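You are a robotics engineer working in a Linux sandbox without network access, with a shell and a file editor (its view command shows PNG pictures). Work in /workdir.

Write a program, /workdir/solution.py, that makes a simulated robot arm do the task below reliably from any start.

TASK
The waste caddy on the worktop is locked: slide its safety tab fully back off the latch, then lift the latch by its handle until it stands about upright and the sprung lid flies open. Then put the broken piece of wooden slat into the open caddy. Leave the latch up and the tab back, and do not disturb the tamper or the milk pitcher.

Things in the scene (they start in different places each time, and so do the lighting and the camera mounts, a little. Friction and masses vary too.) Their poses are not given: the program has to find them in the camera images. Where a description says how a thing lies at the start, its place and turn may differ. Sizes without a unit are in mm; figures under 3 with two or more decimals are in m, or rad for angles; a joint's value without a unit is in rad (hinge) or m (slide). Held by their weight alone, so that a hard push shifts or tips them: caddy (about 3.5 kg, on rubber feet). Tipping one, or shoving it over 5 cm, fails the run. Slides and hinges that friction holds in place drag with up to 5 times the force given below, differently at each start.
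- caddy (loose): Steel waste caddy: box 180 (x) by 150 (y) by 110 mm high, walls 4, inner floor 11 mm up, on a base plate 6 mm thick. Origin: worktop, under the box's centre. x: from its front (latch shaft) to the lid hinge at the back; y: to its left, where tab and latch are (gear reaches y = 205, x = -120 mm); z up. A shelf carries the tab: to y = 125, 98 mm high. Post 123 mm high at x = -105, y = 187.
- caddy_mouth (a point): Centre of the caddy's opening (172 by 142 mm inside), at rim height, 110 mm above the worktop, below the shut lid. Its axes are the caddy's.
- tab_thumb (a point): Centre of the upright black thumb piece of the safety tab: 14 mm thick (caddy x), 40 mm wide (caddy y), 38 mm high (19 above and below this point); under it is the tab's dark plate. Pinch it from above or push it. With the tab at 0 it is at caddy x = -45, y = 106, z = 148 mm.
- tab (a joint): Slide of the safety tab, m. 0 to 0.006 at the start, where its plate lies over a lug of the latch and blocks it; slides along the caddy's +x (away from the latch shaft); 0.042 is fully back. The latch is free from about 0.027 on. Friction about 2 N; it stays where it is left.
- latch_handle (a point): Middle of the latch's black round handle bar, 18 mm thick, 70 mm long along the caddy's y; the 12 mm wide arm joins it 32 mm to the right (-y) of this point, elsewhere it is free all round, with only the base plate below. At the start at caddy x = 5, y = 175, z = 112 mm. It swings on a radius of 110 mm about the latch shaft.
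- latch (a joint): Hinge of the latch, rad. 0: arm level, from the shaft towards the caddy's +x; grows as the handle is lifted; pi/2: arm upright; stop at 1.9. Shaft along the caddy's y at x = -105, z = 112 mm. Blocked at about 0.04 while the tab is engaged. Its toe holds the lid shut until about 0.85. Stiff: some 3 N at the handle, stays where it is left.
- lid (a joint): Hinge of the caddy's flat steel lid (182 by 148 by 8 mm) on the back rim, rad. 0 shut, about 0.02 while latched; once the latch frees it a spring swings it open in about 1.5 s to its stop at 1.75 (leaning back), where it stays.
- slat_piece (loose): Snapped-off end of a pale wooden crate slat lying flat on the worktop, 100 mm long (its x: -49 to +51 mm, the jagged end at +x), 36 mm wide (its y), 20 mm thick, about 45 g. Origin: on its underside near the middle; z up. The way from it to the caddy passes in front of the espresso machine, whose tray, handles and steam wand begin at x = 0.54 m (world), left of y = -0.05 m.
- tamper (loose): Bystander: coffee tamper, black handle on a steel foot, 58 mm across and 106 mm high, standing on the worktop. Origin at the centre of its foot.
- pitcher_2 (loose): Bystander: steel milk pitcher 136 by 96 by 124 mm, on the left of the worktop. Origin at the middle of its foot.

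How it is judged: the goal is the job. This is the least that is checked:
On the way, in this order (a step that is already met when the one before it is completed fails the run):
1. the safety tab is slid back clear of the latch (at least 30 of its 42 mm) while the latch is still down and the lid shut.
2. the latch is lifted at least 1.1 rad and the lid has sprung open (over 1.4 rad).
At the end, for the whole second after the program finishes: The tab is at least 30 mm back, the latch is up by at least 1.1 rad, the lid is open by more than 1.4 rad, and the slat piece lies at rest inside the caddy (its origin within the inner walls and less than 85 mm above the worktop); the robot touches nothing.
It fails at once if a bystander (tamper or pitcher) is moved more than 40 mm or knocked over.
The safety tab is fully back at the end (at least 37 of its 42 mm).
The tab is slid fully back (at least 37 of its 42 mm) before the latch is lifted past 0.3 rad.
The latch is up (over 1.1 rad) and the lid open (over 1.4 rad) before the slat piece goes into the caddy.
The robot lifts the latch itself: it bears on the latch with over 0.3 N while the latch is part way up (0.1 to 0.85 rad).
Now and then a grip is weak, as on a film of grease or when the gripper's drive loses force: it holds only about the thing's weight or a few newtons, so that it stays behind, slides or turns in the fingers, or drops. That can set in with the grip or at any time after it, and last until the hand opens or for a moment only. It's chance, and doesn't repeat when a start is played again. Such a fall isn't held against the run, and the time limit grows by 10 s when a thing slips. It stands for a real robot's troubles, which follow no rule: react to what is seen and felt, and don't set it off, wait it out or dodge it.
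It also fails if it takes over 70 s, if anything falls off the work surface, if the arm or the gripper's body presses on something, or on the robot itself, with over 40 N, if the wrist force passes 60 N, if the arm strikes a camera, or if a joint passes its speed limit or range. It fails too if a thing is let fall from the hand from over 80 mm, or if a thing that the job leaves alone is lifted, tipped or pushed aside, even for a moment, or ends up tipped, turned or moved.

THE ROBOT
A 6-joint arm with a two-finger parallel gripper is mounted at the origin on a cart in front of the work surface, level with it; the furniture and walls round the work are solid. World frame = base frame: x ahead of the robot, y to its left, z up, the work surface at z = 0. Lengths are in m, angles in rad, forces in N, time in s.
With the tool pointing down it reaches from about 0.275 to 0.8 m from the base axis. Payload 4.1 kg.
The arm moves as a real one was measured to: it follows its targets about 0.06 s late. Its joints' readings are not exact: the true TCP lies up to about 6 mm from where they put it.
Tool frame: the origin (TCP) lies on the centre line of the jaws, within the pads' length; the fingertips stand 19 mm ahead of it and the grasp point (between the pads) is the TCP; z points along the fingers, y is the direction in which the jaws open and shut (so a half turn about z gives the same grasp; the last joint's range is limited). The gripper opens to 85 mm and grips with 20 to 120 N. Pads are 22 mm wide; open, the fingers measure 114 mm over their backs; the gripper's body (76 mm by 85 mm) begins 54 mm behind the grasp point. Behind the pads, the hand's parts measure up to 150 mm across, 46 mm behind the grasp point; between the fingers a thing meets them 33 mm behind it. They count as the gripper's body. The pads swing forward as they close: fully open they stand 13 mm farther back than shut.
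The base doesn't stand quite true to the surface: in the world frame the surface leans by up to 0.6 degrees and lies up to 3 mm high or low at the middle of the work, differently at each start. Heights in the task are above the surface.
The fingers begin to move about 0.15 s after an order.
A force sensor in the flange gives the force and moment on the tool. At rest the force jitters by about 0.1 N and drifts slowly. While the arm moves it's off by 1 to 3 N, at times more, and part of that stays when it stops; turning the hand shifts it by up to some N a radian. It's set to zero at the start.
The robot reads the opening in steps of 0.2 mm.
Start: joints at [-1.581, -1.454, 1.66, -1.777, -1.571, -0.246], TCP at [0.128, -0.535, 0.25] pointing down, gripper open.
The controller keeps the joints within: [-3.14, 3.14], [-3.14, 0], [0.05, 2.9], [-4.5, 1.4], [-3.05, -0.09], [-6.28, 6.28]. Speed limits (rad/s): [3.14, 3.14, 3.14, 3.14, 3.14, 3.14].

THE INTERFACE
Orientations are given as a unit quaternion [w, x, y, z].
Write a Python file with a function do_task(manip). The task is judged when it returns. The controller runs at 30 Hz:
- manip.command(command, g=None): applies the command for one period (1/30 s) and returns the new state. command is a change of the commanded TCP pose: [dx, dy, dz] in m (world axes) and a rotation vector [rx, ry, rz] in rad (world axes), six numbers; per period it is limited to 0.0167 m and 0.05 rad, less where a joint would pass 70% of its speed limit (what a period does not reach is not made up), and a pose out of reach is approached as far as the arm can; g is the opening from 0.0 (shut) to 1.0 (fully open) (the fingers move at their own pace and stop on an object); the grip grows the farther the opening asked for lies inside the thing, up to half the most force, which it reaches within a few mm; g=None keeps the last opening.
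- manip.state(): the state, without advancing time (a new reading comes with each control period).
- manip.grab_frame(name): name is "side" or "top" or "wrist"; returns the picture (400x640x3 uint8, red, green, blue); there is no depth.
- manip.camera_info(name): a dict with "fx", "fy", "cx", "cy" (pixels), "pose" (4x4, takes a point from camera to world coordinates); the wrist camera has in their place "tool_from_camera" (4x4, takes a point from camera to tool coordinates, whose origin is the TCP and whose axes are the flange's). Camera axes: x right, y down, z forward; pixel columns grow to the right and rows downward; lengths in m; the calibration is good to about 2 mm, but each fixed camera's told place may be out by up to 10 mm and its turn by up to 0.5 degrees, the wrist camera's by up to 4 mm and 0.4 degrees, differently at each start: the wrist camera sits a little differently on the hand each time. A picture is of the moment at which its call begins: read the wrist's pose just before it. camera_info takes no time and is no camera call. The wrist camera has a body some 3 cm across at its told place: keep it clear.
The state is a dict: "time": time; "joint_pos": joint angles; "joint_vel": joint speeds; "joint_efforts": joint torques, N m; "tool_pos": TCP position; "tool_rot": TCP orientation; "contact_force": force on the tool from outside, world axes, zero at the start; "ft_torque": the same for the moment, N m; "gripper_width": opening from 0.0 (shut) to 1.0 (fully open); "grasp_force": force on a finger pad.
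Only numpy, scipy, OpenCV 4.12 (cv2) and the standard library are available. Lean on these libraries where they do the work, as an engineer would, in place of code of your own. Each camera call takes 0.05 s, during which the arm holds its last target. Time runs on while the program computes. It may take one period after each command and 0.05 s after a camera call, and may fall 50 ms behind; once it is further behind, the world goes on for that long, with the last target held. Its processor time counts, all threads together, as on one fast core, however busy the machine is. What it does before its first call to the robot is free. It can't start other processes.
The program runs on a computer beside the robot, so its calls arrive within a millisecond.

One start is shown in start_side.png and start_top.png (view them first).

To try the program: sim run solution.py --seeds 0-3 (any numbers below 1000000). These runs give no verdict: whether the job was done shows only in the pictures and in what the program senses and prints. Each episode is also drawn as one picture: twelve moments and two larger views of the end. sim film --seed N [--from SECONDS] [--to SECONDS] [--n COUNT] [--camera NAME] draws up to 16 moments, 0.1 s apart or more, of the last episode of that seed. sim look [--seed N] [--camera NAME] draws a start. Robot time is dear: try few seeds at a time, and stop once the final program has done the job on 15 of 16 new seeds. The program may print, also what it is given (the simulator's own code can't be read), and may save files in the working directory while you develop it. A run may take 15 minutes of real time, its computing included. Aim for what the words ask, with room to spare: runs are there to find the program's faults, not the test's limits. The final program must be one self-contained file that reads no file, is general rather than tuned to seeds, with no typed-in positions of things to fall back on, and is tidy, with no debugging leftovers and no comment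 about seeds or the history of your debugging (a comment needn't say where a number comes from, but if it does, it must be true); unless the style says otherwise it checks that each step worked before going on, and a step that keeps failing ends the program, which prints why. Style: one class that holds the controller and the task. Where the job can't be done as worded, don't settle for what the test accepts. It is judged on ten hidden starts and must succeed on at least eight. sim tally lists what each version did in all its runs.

View /workdir/start_side.png

View /workdir/start_top.png

```bash
cd /workdir; ls -la; sim --help; nproc; python3 -V
```

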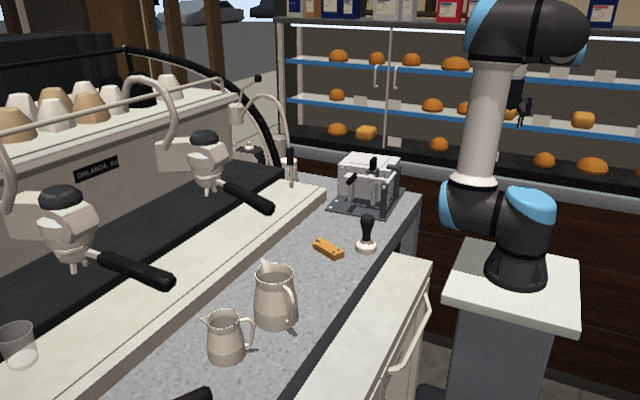

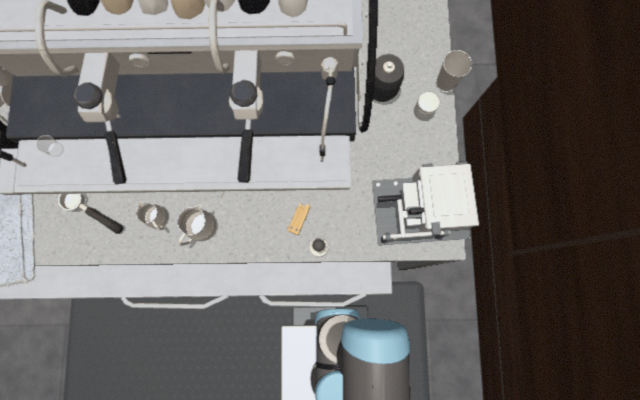

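```text
total 844
drwxr-xr-x  3 agent agent   4096 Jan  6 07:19 .
drwxr-xr-x 23 root  root    4096 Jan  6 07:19 ..
drwxr-xr-x  2 agent agent   4096 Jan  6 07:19 pics
-rw-r--r--  1 agent agent 463474 Jan  1  1970 start_side.png
-rw-r--r--  1 agent agent 380995 Jan  1  1970 start_top.png
usage: sim [-h] {run,look,film,tally} ...

positional arguments:
  {run,look,film,tally}

options:
  -h, --help            show this help message and exit
4
Python 3.13.15
```

```bash
cd /workdir; for c in run look film tally; do sim $c --help; done; ls pics; cat > p0.py <<'E'
import numpy as np, cv2
def do_task(m):
    np.set_printoptions(precision=4,suppress=True)
    print(m.state())
    for n in ('side','top','wrist'):
        print(n,m.camera_info(n))
E
sim run p0.py --seeds 0; for s in 1 2 3 4 5 6; do sim look --seed $s --camera top; done; ls pics
```

```text
usage: sim run [-h] [--seeds SEEDS] [--film] program

positional arguments:
  program

options:
  -h, --help     show this help message and exit
  --seeds SEEDS
  --film
usage: sim look [-h] [--seed SEED] [--camera CAMERA]

options:
  -h, --help       show this help message and exit
  --seed SEED
  --camera CAMERA
usage: sim film [-h] [--seed SEED] [--from START] [--to STOP] [--n N]
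                [--camera CAMERA]

options:
  -h, --help       show this help message and exit
  --seed SEED
  --from START
  --to STOP
  --n N
  --camera CAMERA
usage: sim tally [-h] [program]

positional arguments:
  program

options:
  -h, --help  show this help message and exit
seed 0: ran (1.3 s)
  peaks (forces smoothed over 0.04 s; joint_speed as a share of its limit): {'wrist_N': 0.03, 'joint_speed': 0.0}
  printed:
    {'time': 0.0, 'joint_pos': array([-1.5811, -1.4535,  1.66  , -1.7773, -1.5708, -0.2461]), 'joint_vel': array([ 0.0019, -0.0005, -0.0031, -0.0018, -0.0026, -0.0006]), 'joint_efforts': array([ -0.073 , -27.7398, -22.704 ,  -2.5333,   0.0005,   0.0019]), 'tool_pos': array([ 0.1285, -0.5348,  0.2503]), 'tool_rot': array([-0.    ,  0.7854, -0.619 , -0.    ]), 'contact_force': array([0., 0., 0.]), 'ft_torque': array([-0.0001, -0.0013,  0.0008]), 'grasp_force': 0.0, 'gripper_width': 1.0001405152224825}
    side {'fx': 466.90337310049966, 'fy': 466.90337310049966, 'cx': 319.2561100640648, 'cy': 206.96322366581984, 'pose': array([[-0.9113, -0.1627,  0.3782, -0.0023],
           [-0.4115,  0.3907, -0.8234,  1.1279],
           [-0.0138, -0.906 , -0.423 ,  0.6704],
           [ 0.    ,  0.    ,  0.    ,  1.    ]])}
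    top {'fx': 461.51548279892376, 'fy': 461.51548279892376, 'cx': 318.91587028621376, 'cy': 199.71095114525247, 'pose': array([[-0.0003, -0.982 ,  0.1889,  0.2752],
           [-1.    ,  0.0009,  0.0034,  0.0523],
           [-0.0035, -0.1889, -0.982 ,  1.4056],
           [ 0.    ,  0.    ,  0.    ,  1.    ]])}
    wrist {'fx': 316.65229847456305, 'fy': 316.65229847456305, 'cx': 318.2976065636179, 'cy': 198.51252139880535, 'tool_from_camera': array([[-0.0006, -0.9574, -0.2889,  0.0735],
           [ 1.    , -0.0003, -0.0008,  0.0166],
           [ 0.0007, -0.2889,  0.9574, -0.1233],
           [ 0.    ,  0.    ,  0.    ,  1.    ]])}
1 run
picture: /workdir/pics/look_1.png
picture: /workdir/pics/look_2.png
picture: /workdir/pics/look_3.png
picture: /workdir/pics/look_4.png
picture: /workdir/pics/look_5.png
picture: /workdir/pics/look_6.png
look_1.png
look_2.png
look_3.png
look_4.png
look_5.png
look_6.png
```

```bash
cd /workdir; python3 -c "
import cv2,numpy as np
ims=[cv2.imread(f'pics/look_{s}.png') for s in range(1,7)]
print(ims[0].shape)
ims=[cv2.resize(i[60:300,180:540],None,fx=2,fy=2,interpolation=cv2.INTER_CUBIC) for i in ims]
cv2.imwrite('m.png',np.vstack([np.hstack(ims[i:i+2]) for i in (0,2,4)]))
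a=cv2.imread('start_side.png')[130:280,290:440];b=cv2.imread('start_top.png')[130:280,350:500]
cv2.imwrite('z.png',cv2.resize(np.hstack([a,b]),None,fx=5,fy=5,interpolation=cv2.INTER_CUBIC))
"; sim look --seed 1 --camera wrist
```

View /workdir/m.png

View /workdir/z.png

```text
(400, 640, 3)
picture: /workdir/pics/look_7.png
```

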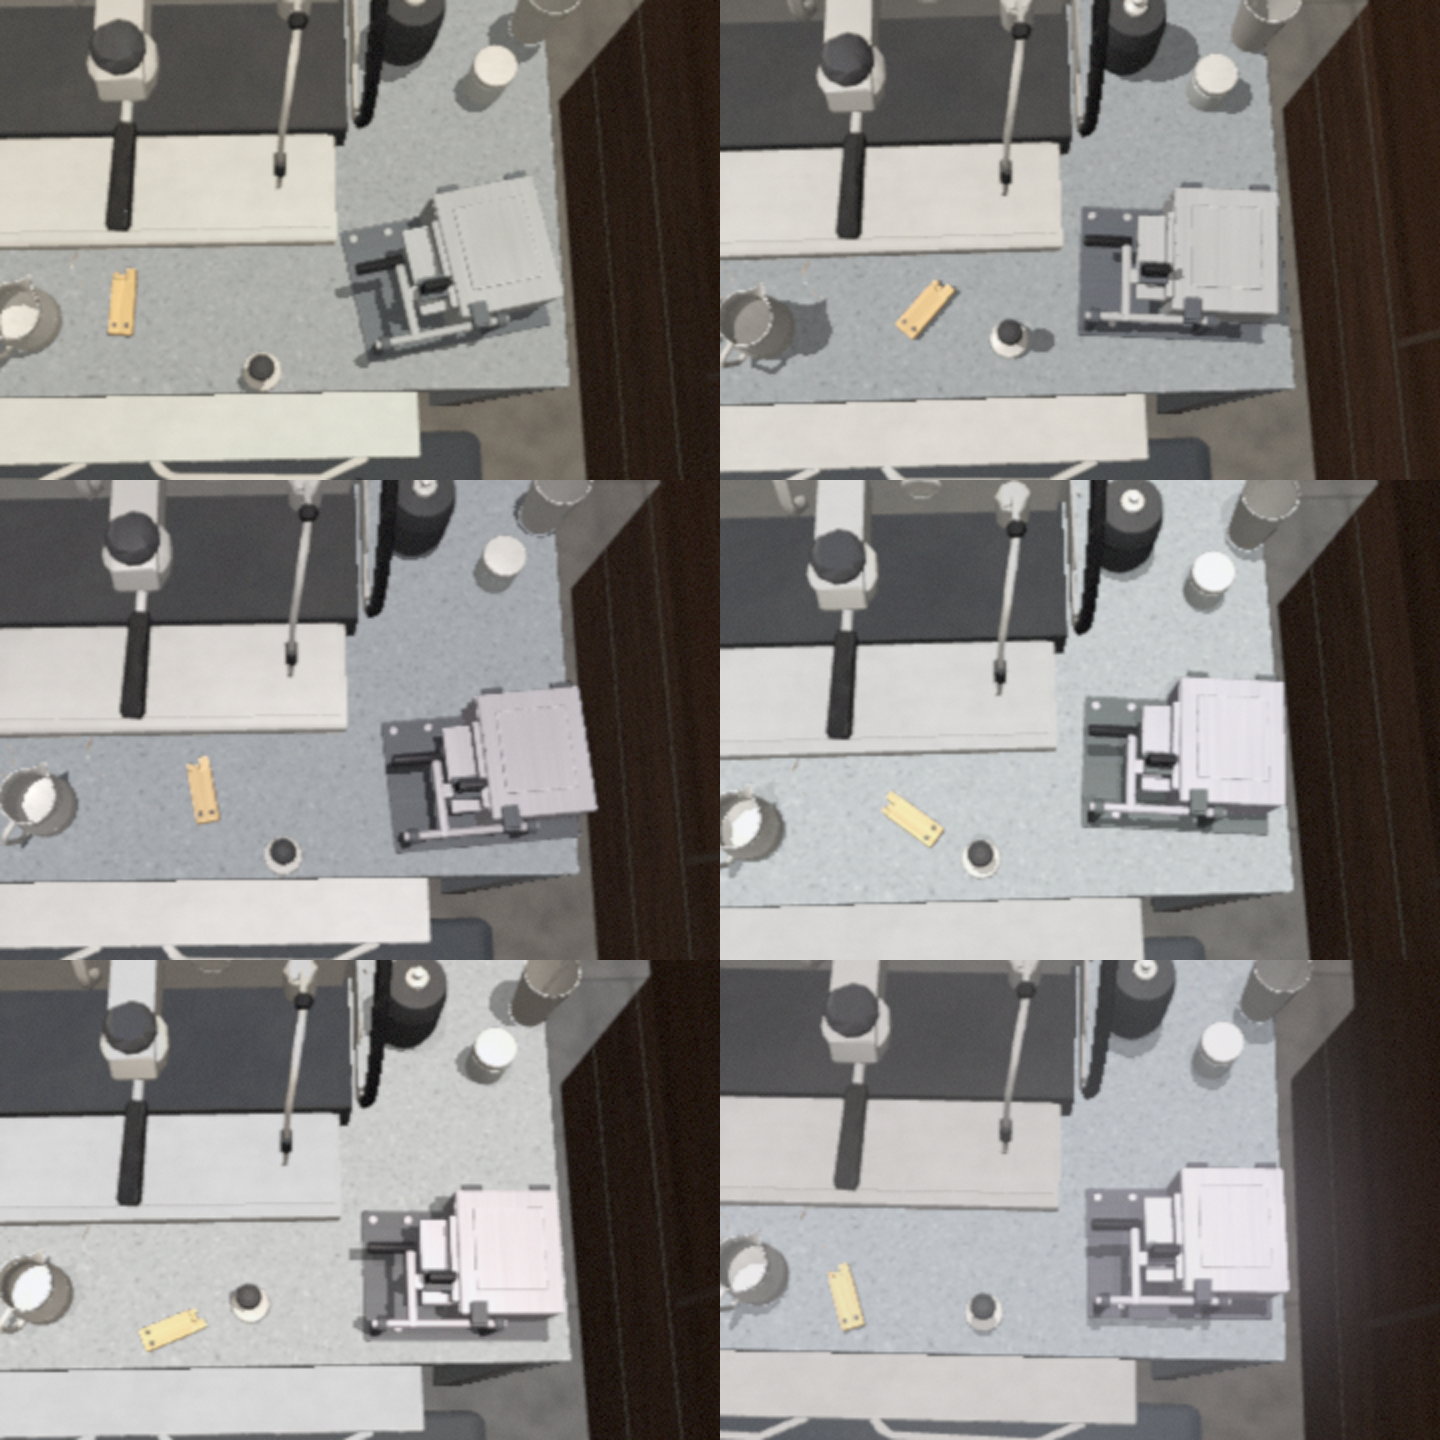

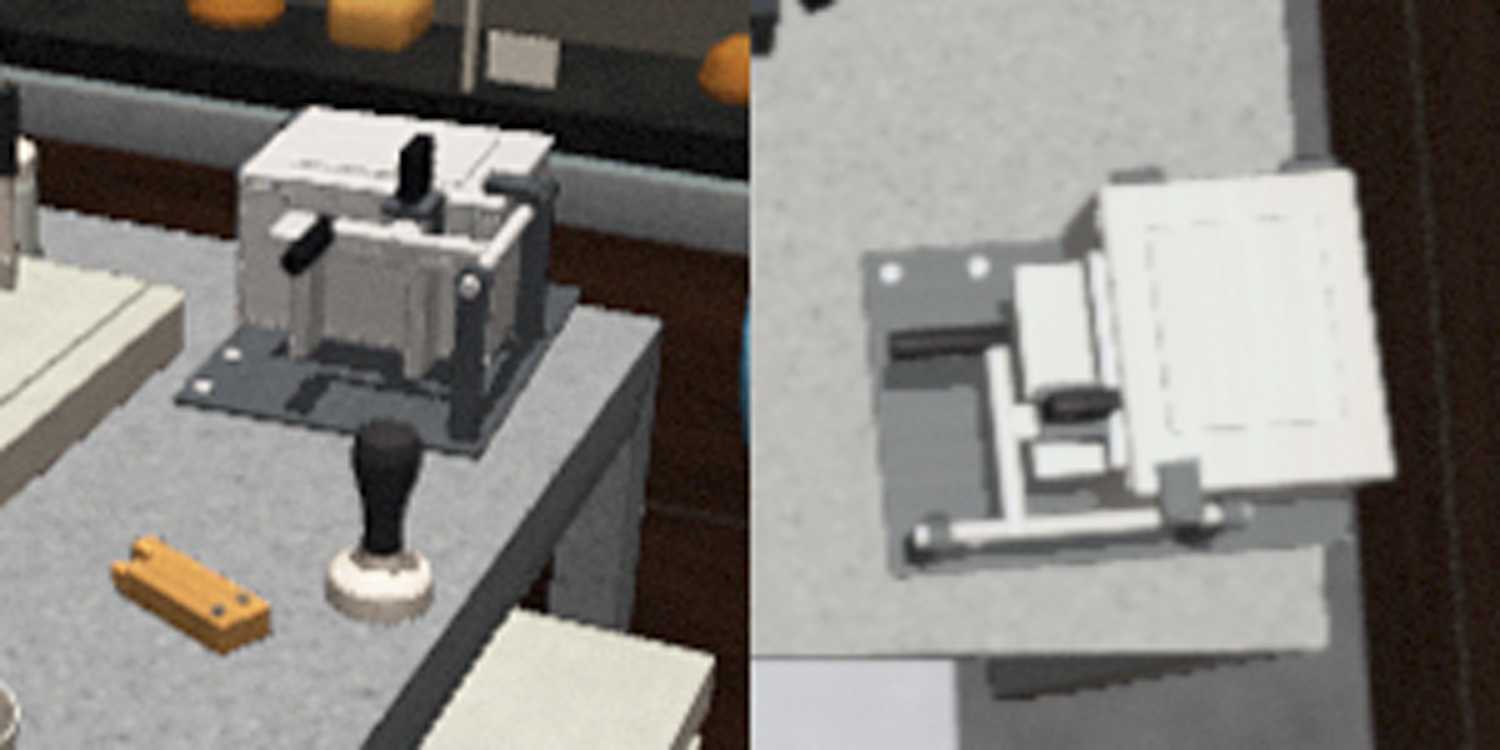

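```bash
cd /workdir; mkdir -p d; cat > p1.py <<'E'
import numpy as np, cv2, pickle, time
from scipy.spatial.transform import Rotation as Ro
def do_task(m):
    s=m.state(); P=np.array(s['tool_pos']); R=Ro.from_quat(s['tool_rot'],scalar_first=True)
    out={'info':{n:m.camera_info(n) for n in ('side','top','wrist')},'top':m.grab_frame('top'),'side':m.grab_frame('side'),'w':[]}
    def go(p,yaw,g=1.0):
        nonlocal P,R
        R1=Ro.from_euler('z',yaw)*Ro.from_euler('x',np.pi)
        dp=np.array(p)-P; dr=(R1*R.inv()).as_rotvec()
        n=int(max(np.linalg.norm(dp)/0.008,np.linalg.norm(dr)/0.025,12))
        u=np.linspace(0,1,n+1); u=u*u*(3-2*u)
        for d in np.diff(u): m.command(np.r_[dp*d,dr*d],g)
        for i in range(12): s=m.command(np.zeros(6),g)
        P=np.array(p);R=R1
        print(s['time'],s['tool_pos']-P,s['joint_pos'].round(2),s['contact_force'].round(1))
        out['w'].append((s,m.grab_frame('wrist')))
    h=-np.pi/2
    go([.3,-.4,.33],h); out['w'].pop()
    go([.50,-.24,.30],h)
    go([.50,-.17,.23],h)
    go([.42,-.22,.28],h,0.0)
    go([.42,-.22,.28],h-1.5,0.5)
    go([.42,.12,.25],h-1.5)
    go([.42,.12,.25],h)
    pickle.dump(out,open('d/c%d.pkl'%int(time.time()*1000),'wb'))
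E
sim run p1.py --seeds 0-3; ls d; python3 -c "
import pickle,glob,cv2,numpy as np
o=pickle.load(open(sorted(glob.glob('d/c*'))[0],'rb'))
w=[i[...,::-1] for s,i in o['w']]
cv2.imwrite('m.png',np.vstack([np.hstack(w[i:i+2]) for i in (0,2,4)]))
"
```

View /workdir/m.png

```text
seed 0: ran (12.82 s)
  peaks (forces smoothed over 0.04 s; joint_speed as a share of its limit): {'wrist_N': 3.13, 'joint_speed': 0.35}
  printed:
    1.4667 [ 3.38125340e-06 -1.47139499e-05  1.66404078e-05] [-1.2  -1.59  1.6  -1.58 -1.57  0.37] [ 1.3 -0.4 -0.1]
    2.9833 [ 2.45500856e-05 -2.82447064e-05  3.58944696e-05] [-0.69 -1.46  1.54 -1.65 -1.57  0.88] [ 1.4 -0.4 -0.1]
    3.8333 [ 7.18818438e-06  4.11396174e-06 -8.89238079e-06] [-0.58 -1.49  1.76 -1.83 -1.57  0.99] [ 1.1 -0.5 -0.2]
    4.7167 [ 1.97566842e-05 -1.43248739e-05  1.54719325e-05] [-0.77 -1.65  1.78 -1.7  -1.57  0.8 ] [ 1.4 -0.3 -0.2]
    7.1667 [ 2.10699118e-05 -1.64971522e-05  1.38800879e-05] [-0.77 -1.65  1.78 -1.7  -1.57  2.3 ] [ 4.7 -8.3 -0.2]
    9.0167 [ 1.50634902e-05 -5.08096319e-06  2.46468415e-05] [-0.03 -1.73  1.93 -1.77 -1.57  3.04] [ 4.8 -8.7  0. ]
    11.4667 [ 2.99993611e-06 -7.73100509e-06  7.21736304e-06] [-0.03 -1.73  1.93 -1.77 -1.57  1.54] [ 1.  -0.6 -0.4]
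seed 1: ran (12.82 s)
  peaks (forces smoothed over 0.04 s; joint_speed as a share of its limit): {'wrist_N': 3.12, 'joint_speed': 0.35}
  printed:
    1.4667 [ 2.30934833e-06 -2.67955365e-06  1.98976527e-05] [-1.2  -1.59  1.6  -1.58 -1.57  0.37] [-0.7 -0.3  0.2]
    2.9833 [2.16021181e-06 2.18168166e-06 1.81007121e-05] [-0.69 -1.46  1.54 -1.65 -1.57  0.88] [-1.2 -0.2 -0.1]
    3.8333 [5.35669702e-06 5.32506639e-06 1.84166823e-05] [-0.58 -1.49  1.76 -1.83 -1.57  0.99] [-0.6 -0.2 -0.3]
    4.7167 [-1.76190103e-05  1.00047956e-05 -4.07410659e-07] [-0.77 -1.65  1.78 -1.7  -1.57  0.8 ] [-0.9 -0.3 -0.3]
    7.1667 [-1.51709196e-05 -1.18030563e-05  2.58312948e-05] [-0.77 -1.65  1.78 -1.7  -1.57  2.3 ] [-6.2  1.7 -0.1]
    9.0167 [3.84603206e-06 7.21599981e-06 5.00750377e-06] [-0.03 -1.73  1.93 -1.77 -1.57  3.04] [-6.5  1.5  0. ]
    11.4667 [ 2.22345627e-05 -2.94608510e-05  1.62480243e-05] [-0.03 -1.73  1.93 -1.77 -1.57  1.54] [-0.5 -0.5 -0.2]
seed 2: ran (12.82 s)
  peaks (forces smoothed over 0.04 s; joint_speed as a share of its limit): {'wrist_N': 3.12, 'joint_speed': 0.35}
  printed:
    1.4667 [-1.77215581e-05 -8.34400099e-06  5.66282721e-06] [-1.2  -1.59  1.6  -1.58 -1.57  0.37] [-0.2 -0.6  0.4]
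    2.9833 [-2.19521725e-05 -3.21249207e-05  2.98171264e-05] [-0.69 -1.46  1.54 -1.65 -1.57  0.88] [-0.3 -0.8  0.2]
    3.8333 [-1.90832844e-05 -1.52576556e-05  3.00914017e-05] [-0.58 -1.49  1.76 -1.83 -1.57  0.99] [-0.2 -0.8  0.3]
    4.7167 [-3.06155845e-05 -1.80971553e-05  2.35560657e-05] [-0.77 -1.65  1.78 -1.7  -1.57  0.8 ] [ 0.4 -0.2  0.3]
    7.1667 [-3.41078355e-05 -1.89656097e-05 -2.22892382e-09] [-0.77 -1.65  1.78 -1.7  -1.57  2.3 ] [-1.9 -0.7 -0.2]
    9.0167 [-1.54452469e-05 -2.01501249e-05 -4.21247528e-06] [-0.03 -1.73  1.93 -1.77 -1.57  3.04] [-2.2 -1.1  0.1]
    11.4667 [-3.05803614e-05 -8.84041843e-06  1.18902460e-05] [-0.03 -1.73  1.93 -1.77 -1.57  1.54] [-0.1 -0.7 -0.1]
seed 3: ran (12.82 s)
  peaks (forces smoothed over 0.04 s; joint_speed as a share of its limit): {'wrist_N': 3.09, 'joint_speed': 0.35}
  printed:
    1.4667 [-1.36615523e-05  3.75837403e-06  1.96511680e-05] [-1.2  -1.6   1.6  -1.58 -1.57  0.37] [ 0.  -0.4 -0.5]
    2.9833 [ 4.62158934e-06 -3.13979237e-07 -2.47425594e-06] [-0.69 -1.46  1.54 -1.65 -1.57  0.88] [-0.2 -0.7 -0.2]
    3.8333 [-7.21900963e-07 -5.32414503e-06  2.45468220e-05] [-0.58 -1.49  1.76 -1.83 -1.57  0.99] [ 0.1 -0.5 -0.3]
    4.7167 [-2.05392696e-05 -4.16267593e-06  8.64988304e-06] [-0.77 -1.65  1.78 -1.7  -1.57  0.8 ] [-0.1 -0.4 -0.1]
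    7.1667 [-2.11209023e-05  6.70149595e-06  5.84535570e-06] [-0.77 -1.65  1.78 -1.7  -1.57  2.3 ] [-0.2 -2.1 -0.3]
    9.0167 [-1.88976909e-05 -8.87778404e-07  4.31262804e-06] [-0.03 -1.73  1.93 -1.77 -1.57  3.04] [-0.2 -2.2 -0.4]
    11.4667 [-1.52839914e-05 -3.24389013e-06  1.43533927e-05] [-0.03 -1.73  1.93 -1.77 -1.57  1.54] [ 0.1 -0.5 -0.4]
seed 0 drawn, picture: /workdir/pics/film_5_0.png
seed 1 drawn, picture: /workdir/pics/film_5_1.png
seed 2 drawn, picture: /workdir/pics/film_5_2.png
seed 3 drawn, picture: /workdir/pics/film_5_3.png
4 run
c1799220131623.pkl
c1799220132353.pkl
c1799220133072.pkl
c1799220133396.pkl
```

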